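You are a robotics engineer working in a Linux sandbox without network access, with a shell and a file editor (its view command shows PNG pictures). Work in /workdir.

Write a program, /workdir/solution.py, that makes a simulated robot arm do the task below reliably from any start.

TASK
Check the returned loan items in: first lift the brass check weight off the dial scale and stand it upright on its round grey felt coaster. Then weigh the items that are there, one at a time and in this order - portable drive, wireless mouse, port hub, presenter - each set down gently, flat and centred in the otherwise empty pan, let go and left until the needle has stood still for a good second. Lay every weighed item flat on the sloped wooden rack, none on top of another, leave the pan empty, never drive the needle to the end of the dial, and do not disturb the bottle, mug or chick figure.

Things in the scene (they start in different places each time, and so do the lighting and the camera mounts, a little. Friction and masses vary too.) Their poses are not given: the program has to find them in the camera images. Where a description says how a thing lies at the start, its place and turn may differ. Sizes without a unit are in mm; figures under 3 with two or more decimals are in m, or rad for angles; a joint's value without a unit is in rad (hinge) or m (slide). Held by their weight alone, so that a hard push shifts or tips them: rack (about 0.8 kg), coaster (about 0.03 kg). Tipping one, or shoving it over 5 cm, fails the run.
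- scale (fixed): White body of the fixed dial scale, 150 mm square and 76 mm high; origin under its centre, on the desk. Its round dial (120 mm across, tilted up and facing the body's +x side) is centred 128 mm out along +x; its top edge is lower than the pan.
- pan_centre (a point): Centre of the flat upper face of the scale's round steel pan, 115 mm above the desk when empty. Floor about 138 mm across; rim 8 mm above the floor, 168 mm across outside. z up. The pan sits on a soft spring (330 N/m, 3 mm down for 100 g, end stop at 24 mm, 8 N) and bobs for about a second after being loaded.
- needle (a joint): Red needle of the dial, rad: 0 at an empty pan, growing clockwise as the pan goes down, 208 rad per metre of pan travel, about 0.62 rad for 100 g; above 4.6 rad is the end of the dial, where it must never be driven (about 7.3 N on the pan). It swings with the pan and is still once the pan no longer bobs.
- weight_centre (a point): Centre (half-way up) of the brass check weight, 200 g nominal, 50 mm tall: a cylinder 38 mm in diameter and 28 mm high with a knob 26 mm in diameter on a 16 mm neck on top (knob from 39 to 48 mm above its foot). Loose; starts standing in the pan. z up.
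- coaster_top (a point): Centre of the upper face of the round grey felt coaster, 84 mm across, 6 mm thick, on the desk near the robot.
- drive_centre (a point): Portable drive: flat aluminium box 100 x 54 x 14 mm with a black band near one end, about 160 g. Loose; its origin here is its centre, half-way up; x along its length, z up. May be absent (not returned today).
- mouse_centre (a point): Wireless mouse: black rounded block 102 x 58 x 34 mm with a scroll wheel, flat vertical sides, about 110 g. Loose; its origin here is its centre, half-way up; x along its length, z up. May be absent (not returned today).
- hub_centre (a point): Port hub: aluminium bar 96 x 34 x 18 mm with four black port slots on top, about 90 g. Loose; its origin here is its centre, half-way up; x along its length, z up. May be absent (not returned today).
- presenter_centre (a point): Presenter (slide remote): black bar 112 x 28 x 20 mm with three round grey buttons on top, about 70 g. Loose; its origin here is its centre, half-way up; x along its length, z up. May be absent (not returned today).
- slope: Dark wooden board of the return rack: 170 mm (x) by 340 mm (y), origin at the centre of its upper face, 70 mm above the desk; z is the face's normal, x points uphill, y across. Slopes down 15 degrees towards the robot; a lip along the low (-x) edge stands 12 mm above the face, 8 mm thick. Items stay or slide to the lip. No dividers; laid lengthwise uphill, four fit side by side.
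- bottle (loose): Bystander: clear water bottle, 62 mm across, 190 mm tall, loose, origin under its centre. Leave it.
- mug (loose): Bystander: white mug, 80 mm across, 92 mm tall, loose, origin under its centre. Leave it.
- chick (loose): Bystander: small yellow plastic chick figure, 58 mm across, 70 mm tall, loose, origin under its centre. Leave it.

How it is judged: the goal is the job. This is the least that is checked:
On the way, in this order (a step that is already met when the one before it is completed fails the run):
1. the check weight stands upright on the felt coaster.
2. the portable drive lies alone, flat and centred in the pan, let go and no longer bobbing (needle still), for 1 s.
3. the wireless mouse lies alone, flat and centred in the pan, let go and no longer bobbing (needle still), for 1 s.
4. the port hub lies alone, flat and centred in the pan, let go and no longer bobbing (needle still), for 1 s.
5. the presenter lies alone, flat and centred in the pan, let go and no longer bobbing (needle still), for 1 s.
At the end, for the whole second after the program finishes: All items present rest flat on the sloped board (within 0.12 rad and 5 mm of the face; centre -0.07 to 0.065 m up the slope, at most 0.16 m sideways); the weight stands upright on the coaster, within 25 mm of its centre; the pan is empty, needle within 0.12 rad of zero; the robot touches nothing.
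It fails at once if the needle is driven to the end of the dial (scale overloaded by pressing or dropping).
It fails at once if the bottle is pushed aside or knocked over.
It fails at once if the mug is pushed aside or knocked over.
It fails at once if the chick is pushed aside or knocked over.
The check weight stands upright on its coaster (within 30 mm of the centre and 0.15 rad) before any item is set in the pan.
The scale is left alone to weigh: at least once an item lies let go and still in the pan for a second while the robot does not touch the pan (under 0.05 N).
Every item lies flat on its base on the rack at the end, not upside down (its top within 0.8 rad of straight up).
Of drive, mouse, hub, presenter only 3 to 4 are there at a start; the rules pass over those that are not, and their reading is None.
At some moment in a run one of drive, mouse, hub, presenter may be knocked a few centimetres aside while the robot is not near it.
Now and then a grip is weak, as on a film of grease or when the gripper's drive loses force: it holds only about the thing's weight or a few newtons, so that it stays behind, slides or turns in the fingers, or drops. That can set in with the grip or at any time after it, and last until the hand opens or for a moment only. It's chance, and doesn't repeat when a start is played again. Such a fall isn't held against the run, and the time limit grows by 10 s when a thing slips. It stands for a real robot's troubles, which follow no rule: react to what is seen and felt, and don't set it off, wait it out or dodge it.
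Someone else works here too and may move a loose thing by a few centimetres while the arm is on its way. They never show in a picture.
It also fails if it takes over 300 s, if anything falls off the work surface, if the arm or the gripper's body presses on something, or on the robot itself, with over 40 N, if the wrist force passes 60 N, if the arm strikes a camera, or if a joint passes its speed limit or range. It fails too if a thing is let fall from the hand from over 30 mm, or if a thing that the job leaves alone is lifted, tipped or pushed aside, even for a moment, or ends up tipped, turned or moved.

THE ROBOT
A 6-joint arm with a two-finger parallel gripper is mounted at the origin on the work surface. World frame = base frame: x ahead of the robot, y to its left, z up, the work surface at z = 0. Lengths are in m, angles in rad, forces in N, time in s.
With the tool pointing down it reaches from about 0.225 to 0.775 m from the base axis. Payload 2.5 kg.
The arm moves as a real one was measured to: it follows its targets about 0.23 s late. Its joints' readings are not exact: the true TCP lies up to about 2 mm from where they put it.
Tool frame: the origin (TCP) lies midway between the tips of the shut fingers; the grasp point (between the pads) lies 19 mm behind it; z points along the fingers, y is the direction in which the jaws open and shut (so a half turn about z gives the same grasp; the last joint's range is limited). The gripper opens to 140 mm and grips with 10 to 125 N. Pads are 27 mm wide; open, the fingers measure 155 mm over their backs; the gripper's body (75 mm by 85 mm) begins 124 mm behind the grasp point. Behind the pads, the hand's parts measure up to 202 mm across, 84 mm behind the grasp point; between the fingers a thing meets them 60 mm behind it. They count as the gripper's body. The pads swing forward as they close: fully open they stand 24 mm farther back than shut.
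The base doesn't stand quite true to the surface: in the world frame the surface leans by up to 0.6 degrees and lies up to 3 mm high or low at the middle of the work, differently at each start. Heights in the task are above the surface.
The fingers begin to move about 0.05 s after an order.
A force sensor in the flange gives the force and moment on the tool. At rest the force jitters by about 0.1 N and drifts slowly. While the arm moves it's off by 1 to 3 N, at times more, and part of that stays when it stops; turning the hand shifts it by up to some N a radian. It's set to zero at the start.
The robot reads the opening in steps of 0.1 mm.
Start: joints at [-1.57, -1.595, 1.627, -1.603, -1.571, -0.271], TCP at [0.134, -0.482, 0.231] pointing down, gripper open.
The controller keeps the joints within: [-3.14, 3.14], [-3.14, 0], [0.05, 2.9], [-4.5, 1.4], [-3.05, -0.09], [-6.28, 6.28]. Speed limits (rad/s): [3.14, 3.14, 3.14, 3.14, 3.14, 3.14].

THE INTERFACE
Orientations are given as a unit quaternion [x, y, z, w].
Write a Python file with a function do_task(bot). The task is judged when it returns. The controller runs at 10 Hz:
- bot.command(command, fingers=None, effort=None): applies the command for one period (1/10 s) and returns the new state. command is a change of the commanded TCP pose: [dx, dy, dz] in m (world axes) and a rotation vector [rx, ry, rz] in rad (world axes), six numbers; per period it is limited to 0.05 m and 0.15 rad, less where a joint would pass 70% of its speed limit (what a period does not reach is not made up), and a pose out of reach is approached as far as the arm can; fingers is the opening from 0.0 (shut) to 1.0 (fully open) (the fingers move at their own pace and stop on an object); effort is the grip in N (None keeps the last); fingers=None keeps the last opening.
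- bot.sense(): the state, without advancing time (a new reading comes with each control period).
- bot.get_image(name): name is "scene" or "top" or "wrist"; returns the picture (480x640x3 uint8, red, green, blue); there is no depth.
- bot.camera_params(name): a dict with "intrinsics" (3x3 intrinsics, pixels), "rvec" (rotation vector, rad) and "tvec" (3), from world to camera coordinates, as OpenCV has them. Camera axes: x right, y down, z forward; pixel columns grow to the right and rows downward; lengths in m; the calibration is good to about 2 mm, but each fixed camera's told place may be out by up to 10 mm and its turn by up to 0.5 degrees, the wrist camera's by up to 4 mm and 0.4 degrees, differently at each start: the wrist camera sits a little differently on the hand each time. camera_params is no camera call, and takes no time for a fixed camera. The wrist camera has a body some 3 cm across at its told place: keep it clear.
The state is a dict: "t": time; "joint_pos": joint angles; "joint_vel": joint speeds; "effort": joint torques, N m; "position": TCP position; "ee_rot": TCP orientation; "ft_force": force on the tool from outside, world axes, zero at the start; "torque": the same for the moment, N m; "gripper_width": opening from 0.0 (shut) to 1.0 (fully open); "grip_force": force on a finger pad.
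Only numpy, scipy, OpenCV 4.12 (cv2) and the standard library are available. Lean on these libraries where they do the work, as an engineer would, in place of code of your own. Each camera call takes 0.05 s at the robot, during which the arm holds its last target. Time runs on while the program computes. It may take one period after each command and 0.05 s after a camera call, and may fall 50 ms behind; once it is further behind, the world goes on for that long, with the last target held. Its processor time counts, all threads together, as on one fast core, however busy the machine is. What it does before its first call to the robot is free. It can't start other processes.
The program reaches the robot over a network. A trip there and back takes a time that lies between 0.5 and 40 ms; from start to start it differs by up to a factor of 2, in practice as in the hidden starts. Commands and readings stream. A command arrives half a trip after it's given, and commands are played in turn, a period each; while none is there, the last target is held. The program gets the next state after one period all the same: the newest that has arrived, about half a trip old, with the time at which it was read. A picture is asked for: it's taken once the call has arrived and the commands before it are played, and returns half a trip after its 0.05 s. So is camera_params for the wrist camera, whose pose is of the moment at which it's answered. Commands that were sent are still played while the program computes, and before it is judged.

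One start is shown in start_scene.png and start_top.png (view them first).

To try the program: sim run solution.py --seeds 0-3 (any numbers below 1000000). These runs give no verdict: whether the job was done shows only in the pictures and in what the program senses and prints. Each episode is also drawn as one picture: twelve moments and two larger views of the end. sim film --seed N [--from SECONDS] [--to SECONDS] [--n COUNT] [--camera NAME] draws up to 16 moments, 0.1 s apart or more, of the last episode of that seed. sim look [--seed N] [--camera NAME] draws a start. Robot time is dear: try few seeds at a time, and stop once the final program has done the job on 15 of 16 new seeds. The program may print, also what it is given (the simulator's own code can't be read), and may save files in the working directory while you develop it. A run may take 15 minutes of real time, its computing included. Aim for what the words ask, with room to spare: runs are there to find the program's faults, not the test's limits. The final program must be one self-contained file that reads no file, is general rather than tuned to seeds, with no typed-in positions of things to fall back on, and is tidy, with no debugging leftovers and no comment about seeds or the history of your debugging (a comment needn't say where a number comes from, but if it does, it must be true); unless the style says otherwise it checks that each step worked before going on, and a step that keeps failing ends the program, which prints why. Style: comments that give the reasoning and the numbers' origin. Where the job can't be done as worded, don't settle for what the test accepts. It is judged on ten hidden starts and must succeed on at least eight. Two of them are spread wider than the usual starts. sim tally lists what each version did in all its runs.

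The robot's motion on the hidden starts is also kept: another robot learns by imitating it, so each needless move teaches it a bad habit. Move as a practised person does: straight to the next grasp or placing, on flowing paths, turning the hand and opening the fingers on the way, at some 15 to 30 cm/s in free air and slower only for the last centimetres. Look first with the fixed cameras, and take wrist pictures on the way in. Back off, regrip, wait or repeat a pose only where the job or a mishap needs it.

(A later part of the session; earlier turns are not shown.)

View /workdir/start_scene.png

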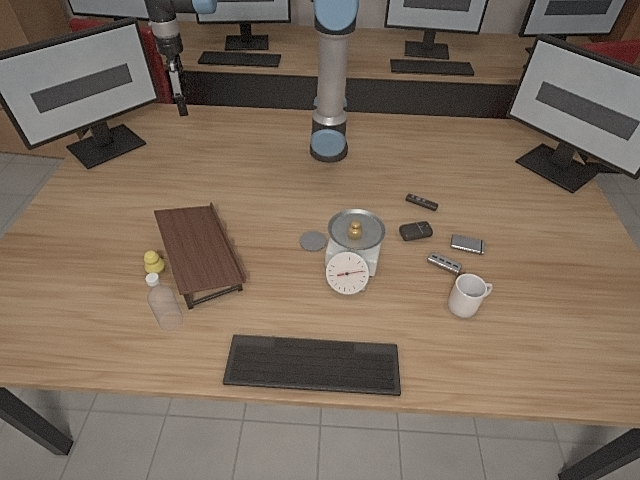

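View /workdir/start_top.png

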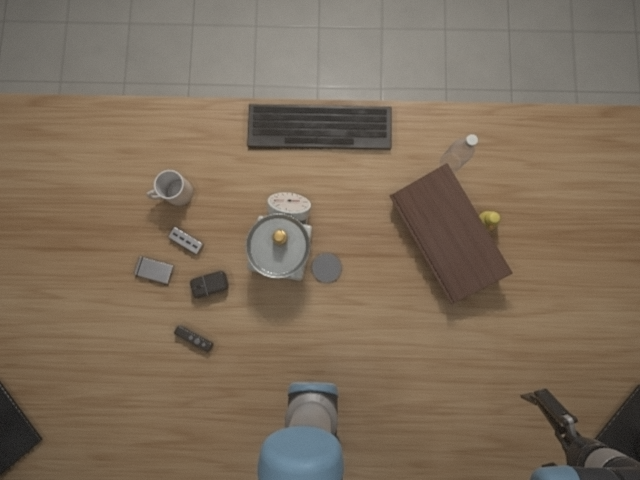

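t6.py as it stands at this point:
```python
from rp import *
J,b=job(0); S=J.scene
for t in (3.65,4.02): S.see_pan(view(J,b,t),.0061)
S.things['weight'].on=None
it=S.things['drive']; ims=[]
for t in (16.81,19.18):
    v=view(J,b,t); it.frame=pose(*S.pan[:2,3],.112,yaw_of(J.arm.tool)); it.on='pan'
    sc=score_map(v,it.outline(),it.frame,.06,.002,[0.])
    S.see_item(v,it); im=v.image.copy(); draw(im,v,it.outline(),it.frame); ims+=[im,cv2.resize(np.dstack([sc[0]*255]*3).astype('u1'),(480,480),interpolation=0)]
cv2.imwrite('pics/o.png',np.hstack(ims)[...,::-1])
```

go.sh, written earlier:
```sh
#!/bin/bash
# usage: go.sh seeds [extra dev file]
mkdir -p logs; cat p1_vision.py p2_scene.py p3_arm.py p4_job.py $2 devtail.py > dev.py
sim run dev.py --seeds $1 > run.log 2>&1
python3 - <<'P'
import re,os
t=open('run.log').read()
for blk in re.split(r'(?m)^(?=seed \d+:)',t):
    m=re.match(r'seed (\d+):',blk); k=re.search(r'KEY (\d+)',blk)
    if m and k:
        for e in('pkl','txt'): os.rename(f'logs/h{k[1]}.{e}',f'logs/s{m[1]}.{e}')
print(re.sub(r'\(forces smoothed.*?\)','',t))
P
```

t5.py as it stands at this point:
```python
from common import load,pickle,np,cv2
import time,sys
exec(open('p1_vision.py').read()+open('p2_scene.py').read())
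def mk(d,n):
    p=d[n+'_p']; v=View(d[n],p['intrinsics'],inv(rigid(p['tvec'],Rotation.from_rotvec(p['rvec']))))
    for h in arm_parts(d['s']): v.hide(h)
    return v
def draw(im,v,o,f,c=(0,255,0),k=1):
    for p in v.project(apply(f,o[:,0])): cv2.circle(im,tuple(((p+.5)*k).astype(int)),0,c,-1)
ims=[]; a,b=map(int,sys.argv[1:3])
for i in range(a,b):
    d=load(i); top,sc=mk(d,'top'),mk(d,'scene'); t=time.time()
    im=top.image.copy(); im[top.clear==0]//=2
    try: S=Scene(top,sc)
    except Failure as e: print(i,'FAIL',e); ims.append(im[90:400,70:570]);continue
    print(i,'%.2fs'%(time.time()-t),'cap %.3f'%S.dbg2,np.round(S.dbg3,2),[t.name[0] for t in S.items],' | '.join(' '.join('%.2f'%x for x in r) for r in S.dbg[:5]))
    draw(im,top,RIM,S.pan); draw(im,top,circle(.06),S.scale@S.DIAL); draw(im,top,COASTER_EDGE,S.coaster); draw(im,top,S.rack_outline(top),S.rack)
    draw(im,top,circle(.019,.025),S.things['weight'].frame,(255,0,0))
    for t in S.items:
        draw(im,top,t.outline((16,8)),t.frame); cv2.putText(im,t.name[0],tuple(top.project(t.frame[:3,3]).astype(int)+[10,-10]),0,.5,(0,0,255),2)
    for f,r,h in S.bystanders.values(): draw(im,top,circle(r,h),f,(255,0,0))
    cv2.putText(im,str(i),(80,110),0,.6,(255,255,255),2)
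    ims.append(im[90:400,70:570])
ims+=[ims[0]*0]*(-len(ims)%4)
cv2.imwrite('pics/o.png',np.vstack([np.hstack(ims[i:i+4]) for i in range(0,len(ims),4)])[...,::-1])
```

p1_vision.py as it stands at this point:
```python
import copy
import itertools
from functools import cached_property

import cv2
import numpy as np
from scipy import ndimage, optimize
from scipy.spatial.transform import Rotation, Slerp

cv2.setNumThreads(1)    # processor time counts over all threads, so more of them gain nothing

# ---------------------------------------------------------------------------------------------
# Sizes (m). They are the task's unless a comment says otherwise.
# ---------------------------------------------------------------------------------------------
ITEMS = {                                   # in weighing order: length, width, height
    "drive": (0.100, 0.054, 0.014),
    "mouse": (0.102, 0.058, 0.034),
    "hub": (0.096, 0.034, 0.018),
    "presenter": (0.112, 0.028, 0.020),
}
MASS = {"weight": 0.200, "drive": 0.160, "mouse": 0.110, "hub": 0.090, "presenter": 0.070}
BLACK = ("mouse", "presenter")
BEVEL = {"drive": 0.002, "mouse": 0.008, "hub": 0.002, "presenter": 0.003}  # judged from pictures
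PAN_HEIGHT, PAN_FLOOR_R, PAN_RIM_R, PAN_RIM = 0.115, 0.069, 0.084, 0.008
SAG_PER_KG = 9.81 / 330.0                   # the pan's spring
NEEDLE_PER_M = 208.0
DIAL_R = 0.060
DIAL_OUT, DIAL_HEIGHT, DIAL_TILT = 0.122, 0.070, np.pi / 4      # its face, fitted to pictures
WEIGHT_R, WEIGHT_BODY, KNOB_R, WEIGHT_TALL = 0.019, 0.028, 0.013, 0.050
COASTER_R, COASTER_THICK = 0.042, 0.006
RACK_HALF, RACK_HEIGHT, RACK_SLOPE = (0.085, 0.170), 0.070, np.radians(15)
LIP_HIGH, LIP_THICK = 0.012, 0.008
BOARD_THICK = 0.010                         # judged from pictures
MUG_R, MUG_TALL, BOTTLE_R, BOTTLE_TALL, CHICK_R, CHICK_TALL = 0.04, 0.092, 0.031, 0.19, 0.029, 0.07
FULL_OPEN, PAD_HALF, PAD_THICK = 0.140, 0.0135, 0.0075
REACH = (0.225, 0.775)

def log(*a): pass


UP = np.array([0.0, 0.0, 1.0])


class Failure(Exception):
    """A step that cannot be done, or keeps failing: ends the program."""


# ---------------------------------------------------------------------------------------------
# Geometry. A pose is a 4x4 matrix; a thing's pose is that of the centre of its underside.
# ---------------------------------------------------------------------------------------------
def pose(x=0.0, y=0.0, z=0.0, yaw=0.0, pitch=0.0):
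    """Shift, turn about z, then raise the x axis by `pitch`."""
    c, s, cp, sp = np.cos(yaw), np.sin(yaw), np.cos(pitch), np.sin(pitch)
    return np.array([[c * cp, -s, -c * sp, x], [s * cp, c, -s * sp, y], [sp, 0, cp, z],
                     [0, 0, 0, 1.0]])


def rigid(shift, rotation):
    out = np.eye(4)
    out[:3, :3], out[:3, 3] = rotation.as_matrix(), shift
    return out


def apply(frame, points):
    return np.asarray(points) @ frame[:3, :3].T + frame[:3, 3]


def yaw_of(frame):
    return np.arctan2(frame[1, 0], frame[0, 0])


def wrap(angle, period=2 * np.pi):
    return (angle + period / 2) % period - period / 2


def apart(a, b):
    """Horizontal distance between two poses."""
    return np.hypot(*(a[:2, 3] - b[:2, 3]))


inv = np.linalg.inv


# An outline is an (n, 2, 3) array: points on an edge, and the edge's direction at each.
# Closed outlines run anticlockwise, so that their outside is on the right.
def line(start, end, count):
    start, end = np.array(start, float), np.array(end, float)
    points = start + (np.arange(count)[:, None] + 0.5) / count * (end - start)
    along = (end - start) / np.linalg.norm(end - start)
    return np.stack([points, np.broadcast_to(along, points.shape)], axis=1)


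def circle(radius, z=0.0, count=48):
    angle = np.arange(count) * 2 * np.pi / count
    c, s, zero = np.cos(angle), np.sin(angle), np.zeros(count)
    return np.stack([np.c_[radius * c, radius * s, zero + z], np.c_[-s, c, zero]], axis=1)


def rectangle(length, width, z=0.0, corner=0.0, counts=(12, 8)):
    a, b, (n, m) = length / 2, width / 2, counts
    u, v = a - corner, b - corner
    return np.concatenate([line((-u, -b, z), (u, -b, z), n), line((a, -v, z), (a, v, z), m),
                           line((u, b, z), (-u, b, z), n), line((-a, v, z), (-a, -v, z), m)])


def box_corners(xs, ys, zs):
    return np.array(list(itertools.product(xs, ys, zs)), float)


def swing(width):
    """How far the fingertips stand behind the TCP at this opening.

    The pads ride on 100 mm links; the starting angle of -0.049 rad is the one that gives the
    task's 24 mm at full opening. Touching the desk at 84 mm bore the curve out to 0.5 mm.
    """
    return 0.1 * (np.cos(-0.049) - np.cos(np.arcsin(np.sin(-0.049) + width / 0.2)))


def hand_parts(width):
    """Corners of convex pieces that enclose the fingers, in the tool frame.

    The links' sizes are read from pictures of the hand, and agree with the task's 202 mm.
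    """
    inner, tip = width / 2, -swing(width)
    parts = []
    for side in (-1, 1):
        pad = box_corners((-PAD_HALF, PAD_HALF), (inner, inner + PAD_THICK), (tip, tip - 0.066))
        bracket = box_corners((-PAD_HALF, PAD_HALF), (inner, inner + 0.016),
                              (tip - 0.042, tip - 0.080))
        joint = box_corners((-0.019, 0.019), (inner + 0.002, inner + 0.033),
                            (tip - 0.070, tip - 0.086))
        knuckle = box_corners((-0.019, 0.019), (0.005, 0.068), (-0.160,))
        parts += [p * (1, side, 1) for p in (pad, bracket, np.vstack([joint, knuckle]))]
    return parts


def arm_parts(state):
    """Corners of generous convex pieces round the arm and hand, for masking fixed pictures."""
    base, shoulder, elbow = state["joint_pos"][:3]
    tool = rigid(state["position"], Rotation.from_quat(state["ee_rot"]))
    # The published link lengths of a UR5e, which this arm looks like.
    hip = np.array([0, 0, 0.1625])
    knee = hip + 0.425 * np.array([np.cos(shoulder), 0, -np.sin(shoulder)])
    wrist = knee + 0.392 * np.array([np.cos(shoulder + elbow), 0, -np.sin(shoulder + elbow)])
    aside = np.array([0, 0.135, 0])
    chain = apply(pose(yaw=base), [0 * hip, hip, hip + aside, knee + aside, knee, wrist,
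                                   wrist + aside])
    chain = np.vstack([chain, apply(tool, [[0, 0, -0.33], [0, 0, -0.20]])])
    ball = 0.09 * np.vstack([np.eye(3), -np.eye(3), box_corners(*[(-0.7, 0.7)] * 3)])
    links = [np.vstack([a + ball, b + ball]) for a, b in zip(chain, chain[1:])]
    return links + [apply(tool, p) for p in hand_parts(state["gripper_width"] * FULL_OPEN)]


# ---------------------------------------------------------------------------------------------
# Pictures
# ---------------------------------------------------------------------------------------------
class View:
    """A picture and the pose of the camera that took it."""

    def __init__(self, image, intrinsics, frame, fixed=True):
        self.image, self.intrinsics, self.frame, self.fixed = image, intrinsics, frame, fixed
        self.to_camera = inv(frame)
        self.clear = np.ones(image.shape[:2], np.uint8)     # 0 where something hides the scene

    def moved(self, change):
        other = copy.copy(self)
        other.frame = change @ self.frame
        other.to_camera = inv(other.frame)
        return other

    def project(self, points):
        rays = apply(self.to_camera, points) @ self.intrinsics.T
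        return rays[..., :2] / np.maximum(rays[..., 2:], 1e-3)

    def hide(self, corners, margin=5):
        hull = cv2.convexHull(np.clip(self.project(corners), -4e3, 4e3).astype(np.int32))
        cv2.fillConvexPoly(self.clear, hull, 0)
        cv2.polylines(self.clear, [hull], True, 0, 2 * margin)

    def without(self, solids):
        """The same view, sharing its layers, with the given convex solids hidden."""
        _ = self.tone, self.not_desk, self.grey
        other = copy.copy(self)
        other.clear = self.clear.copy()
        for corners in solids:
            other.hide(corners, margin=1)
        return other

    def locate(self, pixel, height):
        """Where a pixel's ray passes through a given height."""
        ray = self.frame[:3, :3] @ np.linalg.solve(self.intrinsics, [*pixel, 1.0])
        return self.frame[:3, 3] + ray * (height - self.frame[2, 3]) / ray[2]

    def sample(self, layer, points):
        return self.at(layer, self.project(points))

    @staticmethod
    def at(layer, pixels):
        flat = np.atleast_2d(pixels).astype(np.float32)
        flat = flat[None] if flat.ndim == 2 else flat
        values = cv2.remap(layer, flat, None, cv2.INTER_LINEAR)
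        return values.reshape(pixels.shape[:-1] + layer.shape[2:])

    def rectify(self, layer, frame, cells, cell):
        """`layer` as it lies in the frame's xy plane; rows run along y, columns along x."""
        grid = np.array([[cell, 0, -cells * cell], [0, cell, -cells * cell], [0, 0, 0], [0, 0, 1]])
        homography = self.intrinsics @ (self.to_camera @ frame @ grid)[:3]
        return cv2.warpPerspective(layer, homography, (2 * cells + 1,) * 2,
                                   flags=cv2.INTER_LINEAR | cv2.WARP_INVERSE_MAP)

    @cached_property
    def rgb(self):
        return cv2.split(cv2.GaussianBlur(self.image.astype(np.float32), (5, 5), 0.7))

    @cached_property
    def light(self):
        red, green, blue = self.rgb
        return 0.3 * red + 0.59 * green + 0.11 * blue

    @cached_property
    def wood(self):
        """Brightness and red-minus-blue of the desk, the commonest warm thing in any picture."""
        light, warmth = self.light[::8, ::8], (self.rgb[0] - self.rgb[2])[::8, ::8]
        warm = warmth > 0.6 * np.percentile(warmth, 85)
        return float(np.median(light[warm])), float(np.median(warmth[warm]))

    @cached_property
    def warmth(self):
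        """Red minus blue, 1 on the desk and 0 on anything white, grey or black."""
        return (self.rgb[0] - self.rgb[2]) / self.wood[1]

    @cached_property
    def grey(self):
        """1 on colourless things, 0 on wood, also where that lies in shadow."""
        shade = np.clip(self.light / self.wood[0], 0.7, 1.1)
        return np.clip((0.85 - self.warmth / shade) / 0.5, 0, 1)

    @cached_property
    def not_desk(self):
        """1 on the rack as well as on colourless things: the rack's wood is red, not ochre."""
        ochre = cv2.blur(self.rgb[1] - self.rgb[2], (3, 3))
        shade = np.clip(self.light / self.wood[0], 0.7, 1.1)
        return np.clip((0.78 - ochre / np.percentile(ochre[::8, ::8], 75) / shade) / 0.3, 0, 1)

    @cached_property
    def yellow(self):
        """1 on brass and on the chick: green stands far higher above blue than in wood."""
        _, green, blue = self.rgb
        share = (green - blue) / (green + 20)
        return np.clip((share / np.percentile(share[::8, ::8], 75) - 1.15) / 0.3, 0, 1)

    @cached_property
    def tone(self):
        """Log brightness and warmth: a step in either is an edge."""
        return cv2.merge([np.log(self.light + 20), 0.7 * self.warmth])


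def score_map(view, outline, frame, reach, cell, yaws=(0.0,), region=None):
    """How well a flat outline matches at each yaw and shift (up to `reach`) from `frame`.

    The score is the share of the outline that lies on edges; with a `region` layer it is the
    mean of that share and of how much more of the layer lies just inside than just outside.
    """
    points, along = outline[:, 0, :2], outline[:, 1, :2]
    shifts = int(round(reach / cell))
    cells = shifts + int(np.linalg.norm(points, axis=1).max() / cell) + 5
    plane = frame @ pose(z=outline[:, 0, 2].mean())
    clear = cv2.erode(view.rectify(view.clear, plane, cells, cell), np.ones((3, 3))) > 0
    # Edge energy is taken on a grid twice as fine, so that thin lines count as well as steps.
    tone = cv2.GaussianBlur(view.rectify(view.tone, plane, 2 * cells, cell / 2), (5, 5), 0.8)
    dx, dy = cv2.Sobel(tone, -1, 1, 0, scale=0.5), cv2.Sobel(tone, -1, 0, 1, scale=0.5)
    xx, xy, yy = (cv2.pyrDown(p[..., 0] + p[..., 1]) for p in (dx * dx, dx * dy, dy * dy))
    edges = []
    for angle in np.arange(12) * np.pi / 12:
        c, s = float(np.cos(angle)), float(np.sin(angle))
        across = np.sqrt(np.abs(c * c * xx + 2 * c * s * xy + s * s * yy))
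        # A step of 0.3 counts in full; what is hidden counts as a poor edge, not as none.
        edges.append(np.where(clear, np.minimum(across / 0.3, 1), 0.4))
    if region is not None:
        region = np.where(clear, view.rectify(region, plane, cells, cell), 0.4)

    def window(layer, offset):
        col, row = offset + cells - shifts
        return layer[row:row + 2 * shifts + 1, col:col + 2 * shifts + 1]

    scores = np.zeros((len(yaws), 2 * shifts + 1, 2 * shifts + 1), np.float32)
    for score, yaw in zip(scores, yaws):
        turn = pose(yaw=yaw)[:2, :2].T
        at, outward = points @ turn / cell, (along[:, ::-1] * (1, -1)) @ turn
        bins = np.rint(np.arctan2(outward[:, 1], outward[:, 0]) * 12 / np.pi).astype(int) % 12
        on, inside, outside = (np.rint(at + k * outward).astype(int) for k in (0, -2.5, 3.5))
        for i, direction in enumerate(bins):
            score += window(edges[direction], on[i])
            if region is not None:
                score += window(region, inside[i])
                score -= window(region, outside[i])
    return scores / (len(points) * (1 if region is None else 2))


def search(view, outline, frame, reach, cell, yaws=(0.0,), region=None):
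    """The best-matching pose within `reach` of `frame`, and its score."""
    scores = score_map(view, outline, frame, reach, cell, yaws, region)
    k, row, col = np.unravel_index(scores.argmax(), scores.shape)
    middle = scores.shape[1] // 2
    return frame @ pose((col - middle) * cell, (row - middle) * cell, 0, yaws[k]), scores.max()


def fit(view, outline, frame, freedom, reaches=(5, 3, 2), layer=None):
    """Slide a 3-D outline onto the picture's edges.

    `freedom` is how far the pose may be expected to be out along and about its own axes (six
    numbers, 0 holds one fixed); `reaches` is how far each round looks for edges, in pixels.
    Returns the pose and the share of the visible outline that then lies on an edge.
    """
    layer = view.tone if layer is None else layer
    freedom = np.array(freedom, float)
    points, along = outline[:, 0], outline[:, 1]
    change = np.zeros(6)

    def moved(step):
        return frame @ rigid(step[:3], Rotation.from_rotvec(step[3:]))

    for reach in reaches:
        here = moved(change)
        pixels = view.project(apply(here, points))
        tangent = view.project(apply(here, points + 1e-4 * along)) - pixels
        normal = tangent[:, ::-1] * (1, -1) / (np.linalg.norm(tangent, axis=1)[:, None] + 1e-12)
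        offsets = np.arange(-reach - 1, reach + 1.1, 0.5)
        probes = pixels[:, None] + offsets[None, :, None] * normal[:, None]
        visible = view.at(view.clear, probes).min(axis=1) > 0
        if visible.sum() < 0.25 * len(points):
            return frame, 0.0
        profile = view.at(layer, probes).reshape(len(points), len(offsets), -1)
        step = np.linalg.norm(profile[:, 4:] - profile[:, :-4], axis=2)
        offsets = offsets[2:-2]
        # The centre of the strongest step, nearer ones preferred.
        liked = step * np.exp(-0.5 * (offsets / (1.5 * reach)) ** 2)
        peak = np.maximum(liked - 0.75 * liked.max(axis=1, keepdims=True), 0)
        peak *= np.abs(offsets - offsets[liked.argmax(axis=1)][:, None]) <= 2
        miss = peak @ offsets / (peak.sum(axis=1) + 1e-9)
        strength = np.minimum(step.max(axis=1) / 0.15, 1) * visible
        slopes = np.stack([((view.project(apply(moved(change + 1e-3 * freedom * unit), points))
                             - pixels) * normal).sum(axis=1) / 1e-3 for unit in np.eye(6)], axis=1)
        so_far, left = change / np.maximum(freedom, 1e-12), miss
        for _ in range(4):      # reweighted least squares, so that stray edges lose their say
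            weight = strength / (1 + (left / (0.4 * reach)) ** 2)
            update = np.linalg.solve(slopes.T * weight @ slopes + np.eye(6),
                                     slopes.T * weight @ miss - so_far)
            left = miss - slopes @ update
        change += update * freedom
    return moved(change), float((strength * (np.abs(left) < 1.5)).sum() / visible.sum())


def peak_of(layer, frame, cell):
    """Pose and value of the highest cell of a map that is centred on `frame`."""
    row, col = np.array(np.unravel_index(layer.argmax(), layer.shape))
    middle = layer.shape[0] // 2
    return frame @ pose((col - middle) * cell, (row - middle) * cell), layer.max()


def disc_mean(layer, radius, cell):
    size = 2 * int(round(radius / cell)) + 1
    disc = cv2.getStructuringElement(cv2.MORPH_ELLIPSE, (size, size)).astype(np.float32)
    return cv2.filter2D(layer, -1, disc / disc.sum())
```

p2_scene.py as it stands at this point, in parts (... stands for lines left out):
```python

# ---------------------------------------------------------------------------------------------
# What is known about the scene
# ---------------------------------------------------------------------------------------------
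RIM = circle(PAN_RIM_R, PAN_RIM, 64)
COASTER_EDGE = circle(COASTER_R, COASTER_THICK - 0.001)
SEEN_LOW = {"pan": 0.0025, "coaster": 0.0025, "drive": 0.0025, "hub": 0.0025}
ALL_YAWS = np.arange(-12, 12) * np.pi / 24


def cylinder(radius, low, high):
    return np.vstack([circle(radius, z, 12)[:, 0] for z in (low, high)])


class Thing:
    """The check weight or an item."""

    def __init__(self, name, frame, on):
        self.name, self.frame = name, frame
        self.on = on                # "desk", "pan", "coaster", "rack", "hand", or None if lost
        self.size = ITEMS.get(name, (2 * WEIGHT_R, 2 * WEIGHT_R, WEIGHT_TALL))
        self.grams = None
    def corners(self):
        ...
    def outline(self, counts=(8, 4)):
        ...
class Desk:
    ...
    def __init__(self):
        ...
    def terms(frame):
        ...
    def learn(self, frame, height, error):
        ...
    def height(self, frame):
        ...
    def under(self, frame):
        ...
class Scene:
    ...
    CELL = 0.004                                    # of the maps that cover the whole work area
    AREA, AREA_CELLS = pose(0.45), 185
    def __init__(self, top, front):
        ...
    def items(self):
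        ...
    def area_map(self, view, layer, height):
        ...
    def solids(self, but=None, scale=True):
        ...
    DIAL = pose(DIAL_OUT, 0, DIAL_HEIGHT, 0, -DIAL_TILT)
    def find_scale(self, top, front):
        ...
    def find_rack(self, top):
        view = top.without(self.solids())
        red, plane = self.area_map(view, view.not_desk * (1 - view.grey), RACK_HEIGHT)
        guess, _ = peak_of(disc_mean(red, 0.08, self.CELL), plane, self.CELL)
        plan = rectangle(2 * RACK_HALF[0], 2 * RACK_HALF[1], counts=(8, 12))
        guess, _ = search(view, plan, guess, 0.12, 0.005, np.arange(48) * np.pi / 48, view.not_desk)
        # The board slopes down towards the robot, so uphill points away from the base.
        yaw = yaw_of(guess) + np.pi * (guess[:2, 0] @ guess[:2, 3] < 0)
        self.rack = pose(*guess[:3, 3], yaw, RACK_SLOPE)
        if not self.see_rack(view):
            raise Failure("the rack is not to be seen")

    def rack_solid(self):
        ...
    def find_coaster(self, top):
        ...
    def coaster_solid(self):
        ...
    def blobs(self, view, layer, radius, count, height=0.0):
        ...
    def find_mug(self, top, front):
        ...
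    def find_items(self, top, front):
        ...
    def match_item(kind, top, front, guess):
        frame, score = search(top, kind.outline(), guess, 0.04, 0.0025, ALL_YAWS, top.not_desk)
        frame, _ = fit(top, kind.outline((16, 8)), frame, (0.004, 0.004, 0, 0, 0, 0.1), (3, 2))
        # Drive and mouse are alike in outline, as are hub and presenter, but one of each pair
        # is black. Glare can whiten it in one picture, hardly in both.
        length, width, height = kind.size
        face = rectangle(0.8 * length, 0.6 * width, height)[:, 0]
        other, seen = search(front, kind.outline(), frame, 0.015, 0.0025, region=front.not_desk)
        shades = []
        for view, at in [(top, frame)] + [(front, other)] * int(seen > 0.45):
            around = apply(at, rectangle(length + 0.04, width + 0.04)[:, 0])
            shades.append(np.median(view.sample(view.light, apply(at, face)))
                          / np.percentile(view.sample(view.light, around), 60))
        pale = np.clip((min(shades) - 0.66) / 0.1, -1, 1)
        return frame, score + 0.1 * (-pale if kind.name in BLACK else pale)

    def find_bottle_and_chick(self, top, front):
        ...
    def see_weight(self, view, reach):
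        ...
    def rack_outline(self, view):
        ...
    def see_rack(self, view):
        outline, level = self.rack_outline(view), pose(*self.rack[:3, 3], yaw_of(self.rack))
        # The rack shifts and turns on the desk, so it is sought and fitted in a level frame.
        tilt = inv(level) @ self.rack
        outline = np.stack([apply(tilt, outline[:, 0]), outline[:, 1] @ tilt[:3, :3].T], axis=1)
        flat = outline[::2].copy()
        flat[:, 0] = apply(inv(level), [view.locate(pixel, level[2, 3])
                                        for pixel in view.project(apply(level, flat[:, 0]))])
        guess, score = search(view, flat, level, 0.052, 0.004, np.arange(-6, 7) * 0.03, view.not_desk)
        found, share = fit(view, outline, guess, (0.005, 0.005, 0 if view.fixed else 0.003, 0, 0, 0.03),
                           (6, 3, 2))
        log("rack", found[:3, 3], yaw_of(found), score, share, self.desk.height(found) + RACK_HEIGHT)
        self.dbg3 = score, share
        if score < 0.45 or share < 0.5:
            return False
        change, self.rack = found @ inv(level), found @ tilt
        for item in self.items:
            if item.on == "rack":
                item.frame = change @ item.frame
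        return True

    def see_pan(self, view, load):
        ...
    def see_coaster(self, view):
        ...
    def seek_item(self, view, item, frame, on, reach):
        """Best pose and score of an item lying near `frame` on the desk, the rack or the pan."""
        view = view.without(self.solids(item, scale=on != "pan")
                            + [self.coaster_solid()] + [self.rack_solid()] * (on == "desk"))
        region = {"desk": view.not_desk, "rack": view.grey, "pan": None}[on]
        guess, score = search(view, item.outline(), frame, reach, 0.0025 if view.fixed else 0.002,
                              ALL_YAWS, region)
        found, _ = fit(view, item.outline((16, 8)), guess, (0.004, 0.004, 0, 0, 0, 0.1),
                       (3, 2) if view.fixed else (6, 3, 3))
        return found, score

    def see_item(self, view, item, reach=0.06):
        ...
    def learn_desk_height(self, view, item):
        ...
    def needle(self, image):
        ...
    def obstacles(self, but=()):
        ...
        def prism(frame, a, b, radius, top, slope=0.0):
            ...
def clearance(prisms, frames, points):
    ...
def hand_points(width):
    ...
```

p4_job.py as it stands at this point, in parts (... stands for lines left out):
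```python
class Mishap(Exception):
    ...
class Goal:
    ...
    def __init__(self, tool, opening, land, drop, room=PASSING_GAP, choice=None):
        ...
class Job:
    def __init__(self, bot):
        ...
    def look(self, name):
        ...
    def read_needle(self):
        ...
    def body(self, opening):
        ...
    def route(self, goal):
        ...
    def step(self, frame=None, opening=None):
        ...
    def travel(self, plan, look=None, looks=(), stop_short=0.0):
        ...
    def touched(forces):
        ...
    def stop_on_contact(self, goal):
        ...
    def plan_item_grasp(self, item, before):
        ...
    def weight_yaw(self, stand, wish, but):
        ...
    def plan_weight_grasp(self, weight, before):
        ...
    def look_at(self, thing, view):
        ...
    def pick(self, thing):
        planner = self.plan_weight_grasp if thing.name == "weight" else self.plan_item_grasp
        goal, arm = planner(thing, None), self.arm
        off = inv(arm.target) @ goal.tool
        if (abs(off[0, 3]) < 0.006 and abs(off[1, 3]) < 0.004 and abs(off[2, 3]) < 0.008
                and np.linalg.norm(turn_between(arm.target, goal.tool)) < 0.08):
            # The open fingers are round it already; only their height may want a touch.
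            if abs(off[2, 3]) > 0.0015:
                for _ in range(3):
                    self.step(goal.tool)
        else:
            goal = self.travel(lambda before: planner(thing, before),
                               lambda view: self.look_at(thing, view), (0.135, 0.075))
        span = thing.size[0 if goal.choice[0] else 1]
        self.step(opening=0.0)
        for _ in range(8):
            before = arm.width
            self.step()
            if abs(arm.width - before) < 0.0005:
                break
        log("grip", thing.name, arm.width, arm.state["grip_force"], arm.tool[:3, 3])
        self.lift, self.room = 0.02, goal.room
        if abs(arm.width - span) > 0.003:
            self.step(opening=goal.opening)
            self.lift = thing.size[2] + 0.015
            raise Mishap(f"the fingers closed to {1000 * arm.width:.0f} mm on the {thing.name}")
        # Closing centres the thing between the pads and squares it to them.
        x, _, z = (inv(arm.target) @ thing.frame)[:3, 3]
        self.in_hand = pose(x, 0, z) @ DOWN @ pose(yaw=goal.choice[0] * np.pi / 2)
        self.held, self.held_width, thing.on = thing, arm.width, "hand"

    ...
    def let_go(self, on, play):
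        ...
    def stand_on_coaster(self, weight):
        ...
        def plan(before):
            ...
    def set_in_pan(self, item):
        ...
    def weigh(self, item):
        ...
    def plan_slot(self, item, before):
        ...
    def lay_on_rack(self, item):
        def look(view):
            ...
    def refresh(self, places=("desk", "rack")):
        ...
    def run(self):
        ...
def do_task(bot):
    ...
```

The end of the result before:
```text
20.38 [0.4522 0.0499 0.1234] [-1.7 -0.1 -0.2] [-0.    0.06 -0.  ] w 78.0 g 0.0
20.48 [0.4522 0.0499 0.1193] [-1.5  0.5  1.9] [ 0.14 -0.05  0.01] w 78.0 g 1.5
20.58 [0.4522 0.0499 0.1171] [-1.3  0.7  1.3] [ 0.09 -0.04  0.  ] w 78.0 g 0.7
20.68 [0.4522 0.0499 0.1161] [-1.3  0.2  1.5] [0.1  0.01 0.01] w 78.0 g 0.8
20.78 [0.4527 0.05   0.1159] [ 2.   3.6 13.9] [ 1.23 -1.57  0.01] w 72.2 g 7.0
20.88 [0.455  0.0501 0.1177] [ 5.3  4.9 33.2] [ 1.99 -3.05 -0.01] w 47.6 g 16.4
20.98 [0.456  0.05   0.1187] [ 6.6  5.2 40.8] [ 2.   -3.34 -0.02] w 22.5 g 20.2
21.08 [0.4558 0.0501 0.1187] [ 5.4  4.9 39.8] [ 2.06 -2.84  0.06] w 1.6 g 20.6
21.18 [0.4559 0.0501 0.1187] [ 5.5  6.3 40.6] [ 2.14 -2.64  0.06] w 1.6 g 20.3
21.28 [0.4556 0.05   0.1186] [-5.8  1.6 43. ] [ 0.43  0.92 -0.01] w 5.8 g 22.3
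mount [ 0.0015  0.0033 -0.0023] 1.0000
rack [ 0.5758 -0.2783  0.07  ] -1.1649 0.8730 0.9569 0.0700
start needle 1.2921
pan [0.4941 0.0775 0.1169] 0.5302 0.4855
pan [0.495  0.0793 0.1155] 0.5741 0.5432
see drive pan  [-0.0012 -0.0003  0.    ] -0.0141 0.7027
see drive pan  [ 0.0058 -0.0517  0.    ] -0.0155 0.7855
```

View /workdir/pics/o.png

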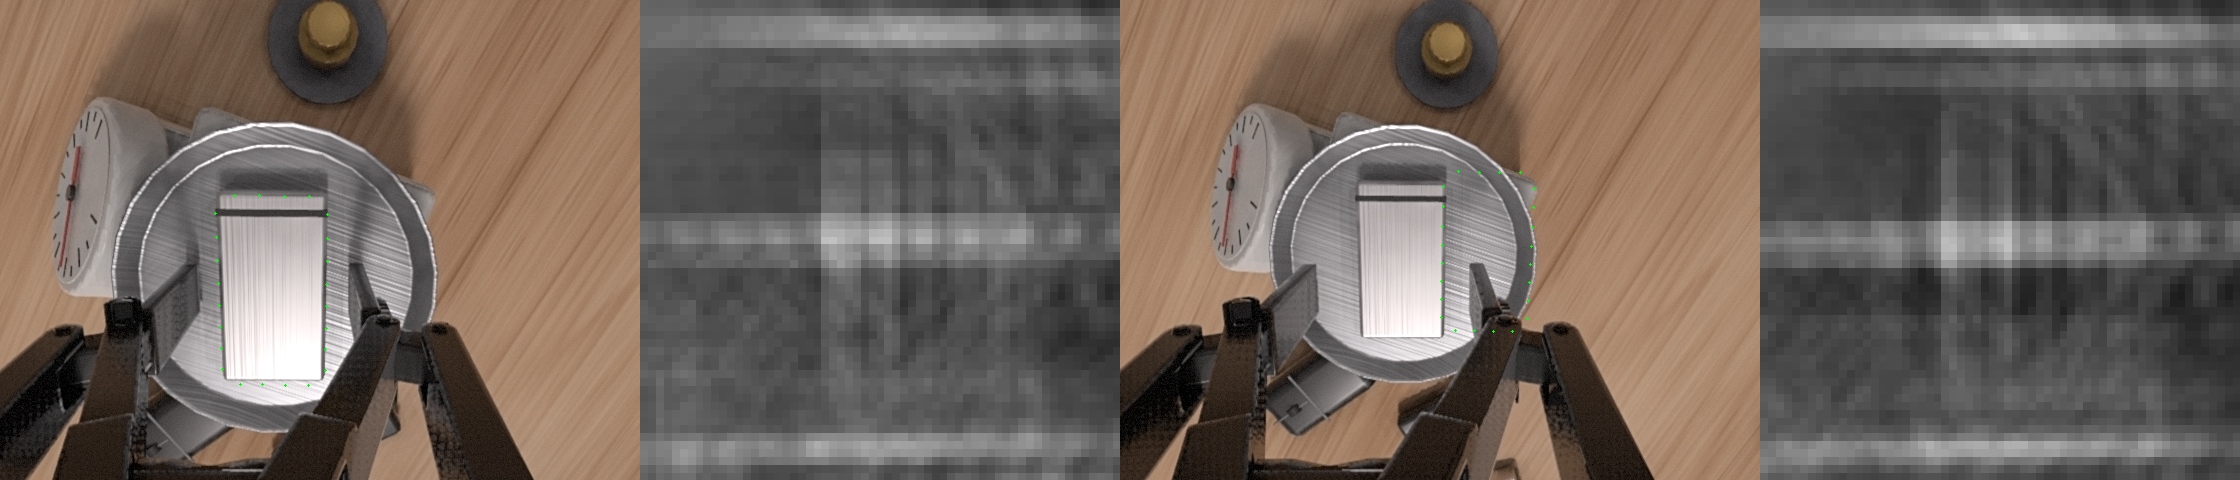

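```bash
cd /workdir; python3 - <<'E'
t=open('p1_vision.py').read()
i=t.index("def score_map"); j=t.index("def fit(view")
t=t[:i]+'''def search(view, outline, frame, reach, cell, region, yaws=(0.0,), pairs=None):
    """The pose within `reach` of `frame` at which a flat outline matches best, and its score.

    Half of the score is the share of the outline that lies on edges. The other half is by how
    much the `region` layer is higher at the first of each pair of points than at the second;
    unless they are given, the pairs lie just inside and just outside the outline.
    """
    points, outward = outline[:, 0, :2], outline[:, 1, 1::-1] * (1, -1)
    if pairs is None:
        pairs = np.stack([points - 2.5 * cell * outward, points + 3.5 * cell * outward], axis=1)
    shifts = int(round(reach / cell))
    cells = shifts + int(np.linalg.norm(points, axis=1).max() / cell) + 6
    plane = frame @ pose(z=outline[:, 0, 2].mean())
    clear = cv2.erode(view.rectify(view.clear, plane, cells, cell), np.ones((3, 3))) > 0
    region = np.where(clear, view.rectify(region, plane, cells, cell), 0.4)
    # Edge energy is taken on a grid twice as fine, so that thin lines count as well as steps.
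    tone = cv2.GaussianBlur(view.rectify(view.tone, plane, 2 * cells, cell / 2), (5, 5), 0.8)
    dx, dy = cv2.Sobel(tone, -1, 1, 0, scale=0.5), cv2.Sobel(tone, -1, 0, 1, scale=0.5)
    xx, xy, yy = (cv2.pyrDown(p[..., 0] + p[..., 1]) for p in (dx * dx, dx * dy, dy * dy))
    edges = []
    for angle in np.arange(12) * np.pi / 12:
        c, s = float(np.cos(angle)), float(np.sin(angle))
        across = np.sqrt(np.abs(c * c * xx + 2 * c * s * xy + s * s * yy))
        # A step of 0.3 counts in full; what is hidden counts as a poor edge, not as none.
        edges.append(np.where(clear, np.minimum(across / 0.3, 1), 0.4))

    size = 2 * shifts + 1
    edges = np.lib.stride_tricks.sliding_window_view(np.array(edges), (size, size), axis=(1, 2))
    region = np.lib.stride_tricks.sliding_window_view(region, (size, size))
    scores = []
    for yaw in yaws:
        turn = pose(yaw=yaw)[:2, :2].T
        facing = np.rint((np.arctan2(outward[:, 1], outward[:, 0]) + yaw) * 12 / np.pi).astype(int)
        col, row = np.rint(points @ turn / cell).astype(int).T + cells - shifts
        cols, rows = np.rint(pairs @ turn / cell).astype(int).T + cells - shifts
        contrast = np.minimum(region[rows[0], cols[0]] - region[rows[1], cols[1]], 1)
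        scores.append(edges[facing % 12, row, col].mean(axis=0) + contrast.mean(axis=0))
    k, row, col = np.unravel_index(np.argmax(scores), np.shape(scores))
    found = frame @ pose((col - shifts) * cell, (row - shifts) * cell, 0, yaws[k])
    return found, float(scores[k][row, col]) / 2


'''+t[j:]
open('p1_vision.py','w').write(t)
t=open('p2_scene.py').read()
t=t.replace("region=","")
t=t.replace("np.arange(48) * np.pi / 48, view.not_desk)","view.not_desk, np.arange(48) * np.pi / 48)").replace("ALL_YAWS, top.not_desk)","top.not_desk, ALL_YAWS)").replace("np.arange(-6, 7) * 0.03, view.not_desk)","view.not_desk, np.arange(-6, 7) * 0.03)")
i=t.index('        region = {"desk"'); j=t.index("        found, _ = fit(view, item.outline((16, 8)), guess")
t=t[:i]+'''        region, yaws, pairs = view.not_desk if on == "desk" else view.grey, ALL_YAWS, None
        if on == "pan":
            # Colour tells nothing on steel. Darkness does: all of a black item, else its marks.
            frame, reach = pose(*self.pan[:2, 3], frame[2, 3], yaw_of(frame)), 0.044
            steel = np.median(view.sample(view.tone, apply(frame, circle(0.06)[:, 0]))[:, 0])
            region = 0.4 + (steel - view.tone[..., 0]) / 0.5
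            if item.name in MARKS and item.size == ITEMS[item.name]:
                yaws, pairs = np.r_[ALL_YAWS, ALL_YAWS + np.pi], MARKS[item.name]
        guess, score = search(view, item.outline(), frame, reach, 0.0025 if view.fixed else 0.002,
                              region, yaws, pairs)
'''+t[j:]
t=t.replace("ALL_YAWS = np.arange(-12, 12) * np.pi / 24\n",'''ALL_YAWS = np.arange(-12, 12) * np.pi / 24
# The drive's band and the hub's slots, measured in pictures: a black point and a bright one by it.
MARKS = {
    "drive": np.array([[(0.039, y), (0.039 + dx, y)] for y in np.linspace(-0.022, 0.022, 6)
                       for dx in (-0.007, 0.006)]),
    "hub": np.array([[(x + dx, 0), (x + dx, y)] for x in (-0.033, -0.011, 0.011, 0.033)
                     for dx in (-0.004, 0.004) for y in (-0.009, 0.009)]),
}
''')
open('p2_scene.py','w').write(t)
t=open('p4_job.py').read()
i=t.index("        self.step(opening=0.0)\n"); j=t.index('        log("grip"')
t=t[:i]+'''        # Up to the thing first, so that it is nudged square rather than struck, then squeeze.
        rest = arm.state["ft_force"][2]
        self.step(opening=span + 0.004)
        for _ in range(8):
            before = arm.width
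            if arm.state["ft_force"][2] > rest + 12 and before > span + 0.002:
                break       # a fingertip is scraping over something
            self.step(opening=span - 0.016)
            if abs(arm.width - before) < 0.0005:
                break
'''+t[j:]
t=t.replace("0.003:\n            self.step(opening=goal.opening)","0.0035:\n            self.step(opening=goal.opening)")
open('p4_job.py','w').write(t)
E
cat > truth.py <<'E'

def _touch(J,what,frame):
    a=J.arm; home=a.target.copy(); n=-home[:3,2]
    for i in range(3): a.step()
    f0=a.state['ft_force'][2]
    for i in range(60):
        a.step(pose(*(-n*.0003))@a.target)
        if what=='pan':
            if i==24: break
        elif a.state['ft_force'][2]-f0>2.5: break
    if what=='pan':
        for i in range(4): a.step()
        ang,T=J.read_needle(); log('TRUTH pan %.4f est %.4f'%(T[2,3]+swing(a.width)+ang/208,J.scene.pan[2,3]),ang)
    else:
        tip=apply(a.tool,[0,0,-swing(a.width)]); d=apply(inv(frame),tip)[2]
        log('TRUTH',what,'%.4f est %.4f'%(frame[2,3]+d,frame[2,3]),frame[:2,3])
    for i in range(4): a.step(home)
_tr=Job.travel
def _travel(s,plan,*a,**k):
    g=_tr(s,plan,*a,**k)
    if not s.held and g.tool[2,3]<.03: _touch(s,'desk',s.scene.desk.under(g.tool))
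    return g
Job.travel=_travel
_lg=Job.let_go
def _let(s,on,play):
    n=s.held.name; _lg(s,on,play)
    if on=='rack' and n in('drive','hub'): _touch(s,'rack',s.scene.rack)
Job.let_go=_let
_w=Job.weigh
def _weigh(s,item):
    _w(s,item)
    if item is s.scene.items[0]: _touch(s,'pan',None)
Job.weigh=_weigh
E
sed -i '/sc=score_map/d; s/ims+=\[im,cv2.*$/ims+=[im]/' t6.py; python3 t6.py; python3 t5.py 0 20 | cut -c1-130; ./go.sh 0 truth.py; cat logs/s0.txt
```

```text
mount [ 0.0015  0.0033 -0.0023] 1.0000
rack [ 0.5758 -0.2783  0.07  ] -1.1649 0.8730 0.9569 0.0700
start needle 1.2921
pan [0.4941 0.0775 0.1169] 0.5302 0.4855
pan [0.495  0.0793 0.1155] 0.5741 0.5432
see drive pan  [-0.0012 -0.0003  0.    ] -0.0138 0.8499
see drive pan  [0.0015 0.0003 0.    ] -0.0075 0.8524
0 0.68s cap 0.229 [0.88 0.95] ['d', 'm', 'h', 'p'] 1.10 0.89 0.77 0.52 | 0.81 0.56 1.09 0.70 | 0.81 1.02 0.55 0.71 | 0.42 0.57 0.7
1 0.58s cap 0.205 [0.91 0.99] ['m', 'h', 'p'] 0.41 0.55 0.77 1.08 | 0.86 1.07 0.55 0.67 | 0.65 0.43 1.01 0.58
2 0.58s cap 0.235 [0.86 0.9 ] ['m', 'h', 'p'] 0.69 0.50 1.09 0.78 | 0.39 0.60 0.72 1.09 | 0.77 0.99 0.55 0.67
3 0.68s cap 0.223 [0.87 0.76] ['d', 'm', 'h', 'p'] 0.76 0.54 1.08 0.63 | 0.46 0.64 0.79 1.06 | 0.81 1.05 0.56 0.60 | 0.92 0.89 0.6
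4 0.74s cap 0.145 [0.83 0.91] ['d', 'm', 'h', 'p'] 0.88 1.09 0.57 0.63 | 0.39 0.39 0.71 1.06 | 0.69 0.46 1.02 0.57 | 1.01 0.80 0.7
5 0.49s cap 0.227 [0.89 0.97] ['d', 'm', 'h', 'p'] 0.71 0.52 1.10 0.80 | 1.10 0.90 0.78 0.51 | 0.80 1.05 0.59 0.66 | 0.43 0.61 0.7
6 0.52s cap 0.234 [0.77 0.8 ] ['d', 'm', 'h', 'p'] 0.85 1.08 0.54 0.62 | 0.45 0.61 0.74 1.01 | 1.00 0.78 0.72 0.47 | 0.62 0.41 0.9
7 0.67s cap 0.215 [0.85 0.93] ['d', 'm', 'h', 'p'] 0.88 1.10 0.55 0.65 | 0.69 0.48 1.09 0.74 | 1.07 0.86 0.75 0.50 | 0.40 0.50 0.7
8 0.64s cap 0.214 [0.77 0.87] ['d', 'h', 'p'] 0.49 0.42 0.76 1.09 | 1.08 0.84 0.76 0.47 | 0.62 0.40 0.97 0.57
9 0.59s cap 0.224 [0.88 0.96] ['m', 'h', 'p'] 0.71 0.51 1.10 0.74 | 0.38 0.50 0.70 1.05 | 0.81 1.04 0.56 0.64
10 0.75s cap 0.210 [0.85 0.89] ['d', 'm', 'h', 'p'] 0.69 0.48 1.08 0.70 | 1.03 0.82 0.72 0.47 | 0.75 1.00 0.50 0.58 | 0.38 0.45 0.
11 0.76s cap 0.218 [0.94 0.95] ['d', 'm', 'h', 'p'] 0.40 0.52 0.75 1.04 | 0.80 1.02 0.50 0.65 | 0.55 0.37 0.91 0.54 | 0.87 0.66 0.
12 0.72s cap 0.218 [0.82 0.92] ['m', 'h', 'p'] 0.70 0.49 1.09 0.74 | 0.81 1.08 0.57 0.63 | 0.53 0.42 0.70 1.04
13 0.59s cap 0.217 [0.78 0.73] ['d', 'm', 'p'] 1.10 0.89 0.77 0.51 | 0.79 1.02 0.49 0.65 | 0.57 0.58 0.67 1.02 | 0.49 0.32 0.52 0.
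14 0.59s cap 0.207 [0.83 0.9 ] ['m', 'h', 'p'] 0.73 0.51 1.09 0.69 | 0.46 0.48 0.76 1.08 | 0.79 1.03 0.57 0.66
15 0.57s cap 0.229 [0.69 0.92] ['d', 'm', 'p'] 1.09 0.85 0.76 0.47 | 0.36 0.41 0.61 1.01 | 0.69 0.94 0.47 0.55
16 0.66s cap 0.231 [0.75 0.88] ['d', 'm', 'h', 'p'] 0.83 1.08 0.59 0.62 | 0.38 0.58 0.68 1.08 | 0.66 0.45 1.04 0.55 | 1.02 0.81 0.
17 0.61s cap 0.222 [0.73 0.87] ['d', 'h', 'p'] 0.74 0.51 1.09 0.67 | 0.98 0.78 0.66 0.45 | 0.50 0.40 0.66 0.94 | 0.55 0.38 0.53 0.
18 0.70s cap 0.218 [0.8  0.84] ['m', 'h', 'p'] 0.83 1.07 0.56 0.66 | 0.66 0.45 1.05 0.67 | 0.49 0.50 0.75 1.01
19 0.60s cap 0.230 [0.82 0.9 ] ['d', 'm', 'h', 'p'] 1.05 0.81 0.74 0.47 | 0.79 1.02 0.49 0.61 | 0.63 0.42 0.99 0.61 | 0.42 0.46 0.
seed 0: ran (60.47 s, 1.16 s of it while the program computed)
  peaks : {'wrist_N': 22.98, 'joint_speed': 0.37}; upsets: ['drive knocked at 52.8 s']
  printed:
    KEY 17703016
    drive: 183 g
    mouse: 95 g
    Traceback (most recent call last):
      File "/workdir/dev.py", line 1419, in do_task
        try: _real(B)
             ~~~~~^^^
      File "/workdir/dev.py", line 1363, in do_task
        Job(bot).run()
        ~~~~~~~~~~~~^^
      File "/workdir/dev.py", line 1352, in run
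        self.set_in_pan(item)
        ~~~~~~~~~~~~~~~^^^^^^
      File "/workdir/dev.py", line 1255, in set_in_pan
        angle, at = self.read_needle()
                    ~~~~~~~~~~~~~~~~^^
      File "/workdir/dev.py", line 1014, in read_needle
        image, tool = self.arm.picture("scene")
                      ~~~~~~~~~~~~~~~~^^^^^^^^^
      File "/workdir/dev.py", line 963, in picture
        after = self.state = self.bot.sense()
                             ~~~~~~~~~~~~~~^^
      File "/workdir/dev.py", line 1408, in sense
        r=s.b.sense(); s.w('sense',r); return r
                       ~~~^^^^^^^^^^^
      File "/workdir/dev.py", line 1404, in w
        def w(s,*r): s.f.write(_pk.dumps(r))
                     ~~~~~~~~~^^^^^^^^^^^^^^
    OSError: [Errno 27] File too large
seed 0 drawn, picture: /workdir/pics/film_26_0.png
1 run

  0.14 mount [ 0.0015  0.0033 -0.0023] 1.0000
  0.60 rack [ 0.5758 -0.2784  0.07  ] -1.1649 0.8745 0.9570 0.0700
  1.05 start needle 1.2672
  1.05 route 0.0000 0.0000 0.1400 0.0600
  3.81 pan [0.4942 0.0776 0.117 ] 0.5300 0.4796
  3.81 aim 0.1316 [-0.006  -0.0029  0.0037] 0.0000 0.0150 (0, 0, 0)
  4.17 pan [0.495  0.0793 0.1156] 0.5708 0.5346
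  4.17 aim 0.0728 [ 0.0005  0.0016 -0.0003] 0.0000 0.0150 (0, 0, 0)
  5.38 grip weight 0.0365 18.6901 [0.485  0.0767 0.1197]
  5.38 route 0.0320 0.0800 0.1400 0.0540
  6.73 coaster [ 0.5356 -0.0588  0.0011] 0.9041 1.0000 0.0031
  6.73 aim 0.1252 [ 0.0023 -0.0012  0.0001] 0.0000 0.0413 None
  7.10 coaster [ 0.5354 -0.0601 -0.0007] 0.6835 1.0000 0.0033
  7.10 aim 0.0590 [-0.0002 -0.0013 -0.    ] 0.0000 0.0419 None
  8.17 zero 0.0461
  8.17 route 0.0820 0.1380 0.1400 0.0320
 10.93 see drive desk  [ 0.0037 -0.0035  0.    ] 0.0388 1.0000
 10.93 height drive -0.0019 0.9695 0.0040
 10.93 aim 0.1235 [-0.0011 -0.005  -0.0016] 0.0388 0.1178 (0, 0, 0.012)
 11.30 see drive desk  [-0.0007  0.0002  0.    ] -0.0133 0.9846
 11.30 height drive -0.0021 0.9507 0.0018
 11.30 aim 0.0607 [-0.0002  0.0007 -0.0005] -0.0133 0.1179 (0, 0, 0.012)
 13.70 TRUTH desk 0.0064 est 0.0013 [0.4747 0.4588]
 14.40 grip drive 0.0531 17.5933 [0.4753 0.4591 0.004 ]
 14.40 route 0.0320 0.0800 0.0650 0.0320
 16.67 needle -0.0048 0.0362 0.0172 -1.4587
 16.83 needle -0.0094 0.0239 0.0122 -1.9847
 16.99 needle -0.0037 0.0162 0.0072 -1.6097
 17.16 needle -0.0036 0.0103 0.0022 -1.3175
 17.32 needle -0.0106 0.0052 -0.0028 -1.9117
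 17.48 needle -0.0049 0.0002 -0.0048 -2.8225
 17.65 needle -0.0066 -0.0032 -0.0048 -3.2058
 17.82 needle 0.1567 -0.0045 -0.0068 -1.6547
 17.98 needle 0.4237 -0.0059 -0.0085 -1.1197
 18.15 needle 0.7317 -0.0076 -0.0087 -0.4650
 18.15 touch drive -0.0040
 19.04 see drive pan  [-0.0012 -0.0004  0.    ] -0.0021 0.8353
 19.27 rack [ 0.5686 -0.2766  0.0734] -1.1656 0.9444 0.9700 0.0748
 19.27 see mouse desk fixed [ 0.0325 -0.025   0.    ] -1.4399 0.2698
 19.27 see hub desk fixed [0.0003 0.0014 0.    ] -0.0472 0.5600
 19.27 see presenter desk fixed [0.0425 0.0575 0.    ] -0.2618 0.2417
 20.75 weigh drive [1.1614 1.1217 1.1239 1.1272 1.1306 1.133  1.1365 1.1285 1.1296 1.1286 1.1311 1.1352]
 20.75 PRINT drive: 183 g
 24.02 TRUTH pan 0.1187 est 0.1184 1.7661
 25.02 grip drive 0.0528 20.6717 [0.4942 0.0801 0.1151]
 25.02 route 0.0320 0.0800 0.0700 0.0250
 26.95 rack [ 0.5729 -0.2802  0.0686] -1.1636 0.6010 0.9996 0.0748
 26.95 aim 0.0917 [ 0.0041 -0.0035 -0.0048] 0.0020 0.1120 0.1050
 27.85 CONTACT 0.0025 [-6.6844  3.3368 10.8254]
 31.05 TRUTH rack 0.0723 est 0.0686 [ 0.5729 -0.2802]
 31.45 route 0.0220 0.0620 0.1400 0.0520
 33.82 see mouse desk  [-0.0034  0.0006  0.    ] -0.0248 0.6849
 33.82 see presenter desk  [-0.0031 -0.0053  0.    ] -0.0182 0.9349
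 33.82 aim 0.1308 [-0.002  -0.0029 -0.0011] -0.0248 0.0238 (0, 0, 0.012)
 34.33 see mouse desk  [ 0.0005 -0.0018  0.    ] 0.0210 0.9987
 34.33 see presenter desk  [0.0019 0.0021 0.    ] -0.0082 0.9284
 34.33 aim 0.0590 [ 0.0019 -0.0003  0.    ] 0.0210 0.0251 (0, 0, 0.012)
 39.33 TRUTH desk 0.0048 est 0.0023 [0.5008 0.2435]
 40.02 grip mouse 0.0574 17.1100 [0.5007 0.2435 0.0088]
 40.02 route 0.0920 0.1800 0.0650 0.0320
 41.89 needle -0.0059 0.0378 0.0162 -0.9759
 42.05 needle -0.0042 0.0240 0.0112 -1.7586
 42.22 needle -0.0171 0.0154 0.0062 -0.6899
 42.38 needle -0.0132 0.0093 0.0012 -0.9653
 42.55 needle -0.0114 0.0040 -0.0033 -0.0846
 42.72 needle -0.0027 -0.0006 -0.0033 -1.2538
 42.88 needle 0.0694 -0.0026 -0.0033 -0.6397
 43.05 needle 0.1900 -0.0032 -0.0053 -0.3186
 43.21 needle 0.4291 -0.0043 -0.0056 -0.1665
 43.21 touch mouse -0.0023
 44.10 see mouse pan  [-0.002  -0.0002  0.    ] 0.0761 0.8759
 44.33 rack [ 0.5701 -0.2783  0.0686] -1.1699 0.9280 1.0000 0.0748
 44.33 see drive rack fixed [-0.0136  0.0004 -0.    ] 0.0014 0.6139
 44.33 see hub desk fixed [0.0002 0.0022 0.    ] -0.0688 0.5257
 44.38 see presenter desk fixed [0.045  0.0475 0.    ] 0.0000 0.2417
 45.86 weigh mouse [0.5998 0.5887 0.5917 0.5894 0.5882 0.5933 0.5894 0.5868 0.5838 0.5816 0.5847 0.5842 0.5863 0.587 ]
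 45.86 PRINT mouse: 95 g
 46.46 grip mouse 0.0586 18.7562 [0.4949 0.0813 0.1222]
 46.46 route 0.0200 0.0600 0.0700 0.0250
 48.23 rack [ 0.5747 -0.2807  0.0677] -1.1671 0.6586 0.9759 0.0748
 48.27 see drive rack  [-0.0011 -0.0017  0.    ] 0.0058 0.6610
 48.27 aim 0.0935 [ 0.0045 -0.0024 -0.0009] 0.0027 0.0135 0.0195
 49.17 CONTACT 0.0030 [-7.9382  4.4513 16.2716]
 49.67 route 0.0420 0.0820 0.1400 0.0360
 52.63 see hub desk  [-0.0034 -0.0053  0.    ] 0.0113 0.7875
 52.63 height hub 0.0019 0.9365 0.0020
 52.63 see presenter desk  [-0.0008 -0.0009  0.    ] -0.0373 0.7584
 52.63 aim 0.1198 [ 0.0017 -0.0061 -0.0006] 0.0113 0.0552 (0, 0, 0.012)
 52.90 see hub desk  [-0.0014  0.0012  0.    ] -0.0098 0.9667
 52.90 height hub -0.0000 0.9580 0.0029
 52.90 see presenter desk  [0.0007 0.0062 0.    ] 0.0957 0.7613
 52.90 aim 0.0735 [-0.0019 -0.0002 -0.0001] -0.0098 0.0470 (0, 0, 0.012)
 56.00 TRUTH desk 0.0051 est 0.0028 [0.3128 0.2955]
 56.70 grip hub 0.0332 15.9989 [0.3129 0.2955 0.0072]
 56.70 route 0.0320 0.0800 0.0650 0.0320
 58.66 needle -0.0103 0.0357 0.0168 -0.0122
 58.83 needle -0.0090 0.0238 0.0118 -0.6830
 58.99 needle -0.0098 0.0156 0.0068 -0.6332
 59.16 PRINT Traceback (most recent call last):
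  File "/workdir/dev.py", line 1419, in do_task
    try: _real(B)
         ~~~~~^^^
  File "/workdir/dev.py", line 1363, in do_task
    Job(bot).run()
    ~~~~~~~~~~~~^^
  File "/workdir/dev.py", line 1352, in run
    self.set_in_pan(item)
    ~~~~~~~~~~~~~~~^^^^^^
  File "/workdir/dev.py", line 1255, in set_in_pan
    angle, at = self.read_needle()
                ~~~~~~~~~~~~~~~~^^
  File "/workdir/dev.py", line 1014, in read_needle
    image, tool = self.arm.picture("scene")
                  ~~~~~~~~~~~~~~~~^^^^^^^^^
  File "/workdir/dev.py", line 963, in picture
    after = self.state = self.bot.sense()
                         ~~~~~~~~~~~~~~^^
  File "/workdir/dev.py", line 1408, in sense
    r=s.b.sense(); s.w('sense',r); return r
                   ~~~^^^^^^^^^^^
  File "/workdir/dev.py", line 1404, in w
    def w(s,*r): s.f.write(_pk.dumps(r))
                 ~~~~~~~~~^^^^^^^^^^^^^^
OSError: [Errno 27] File too large
```

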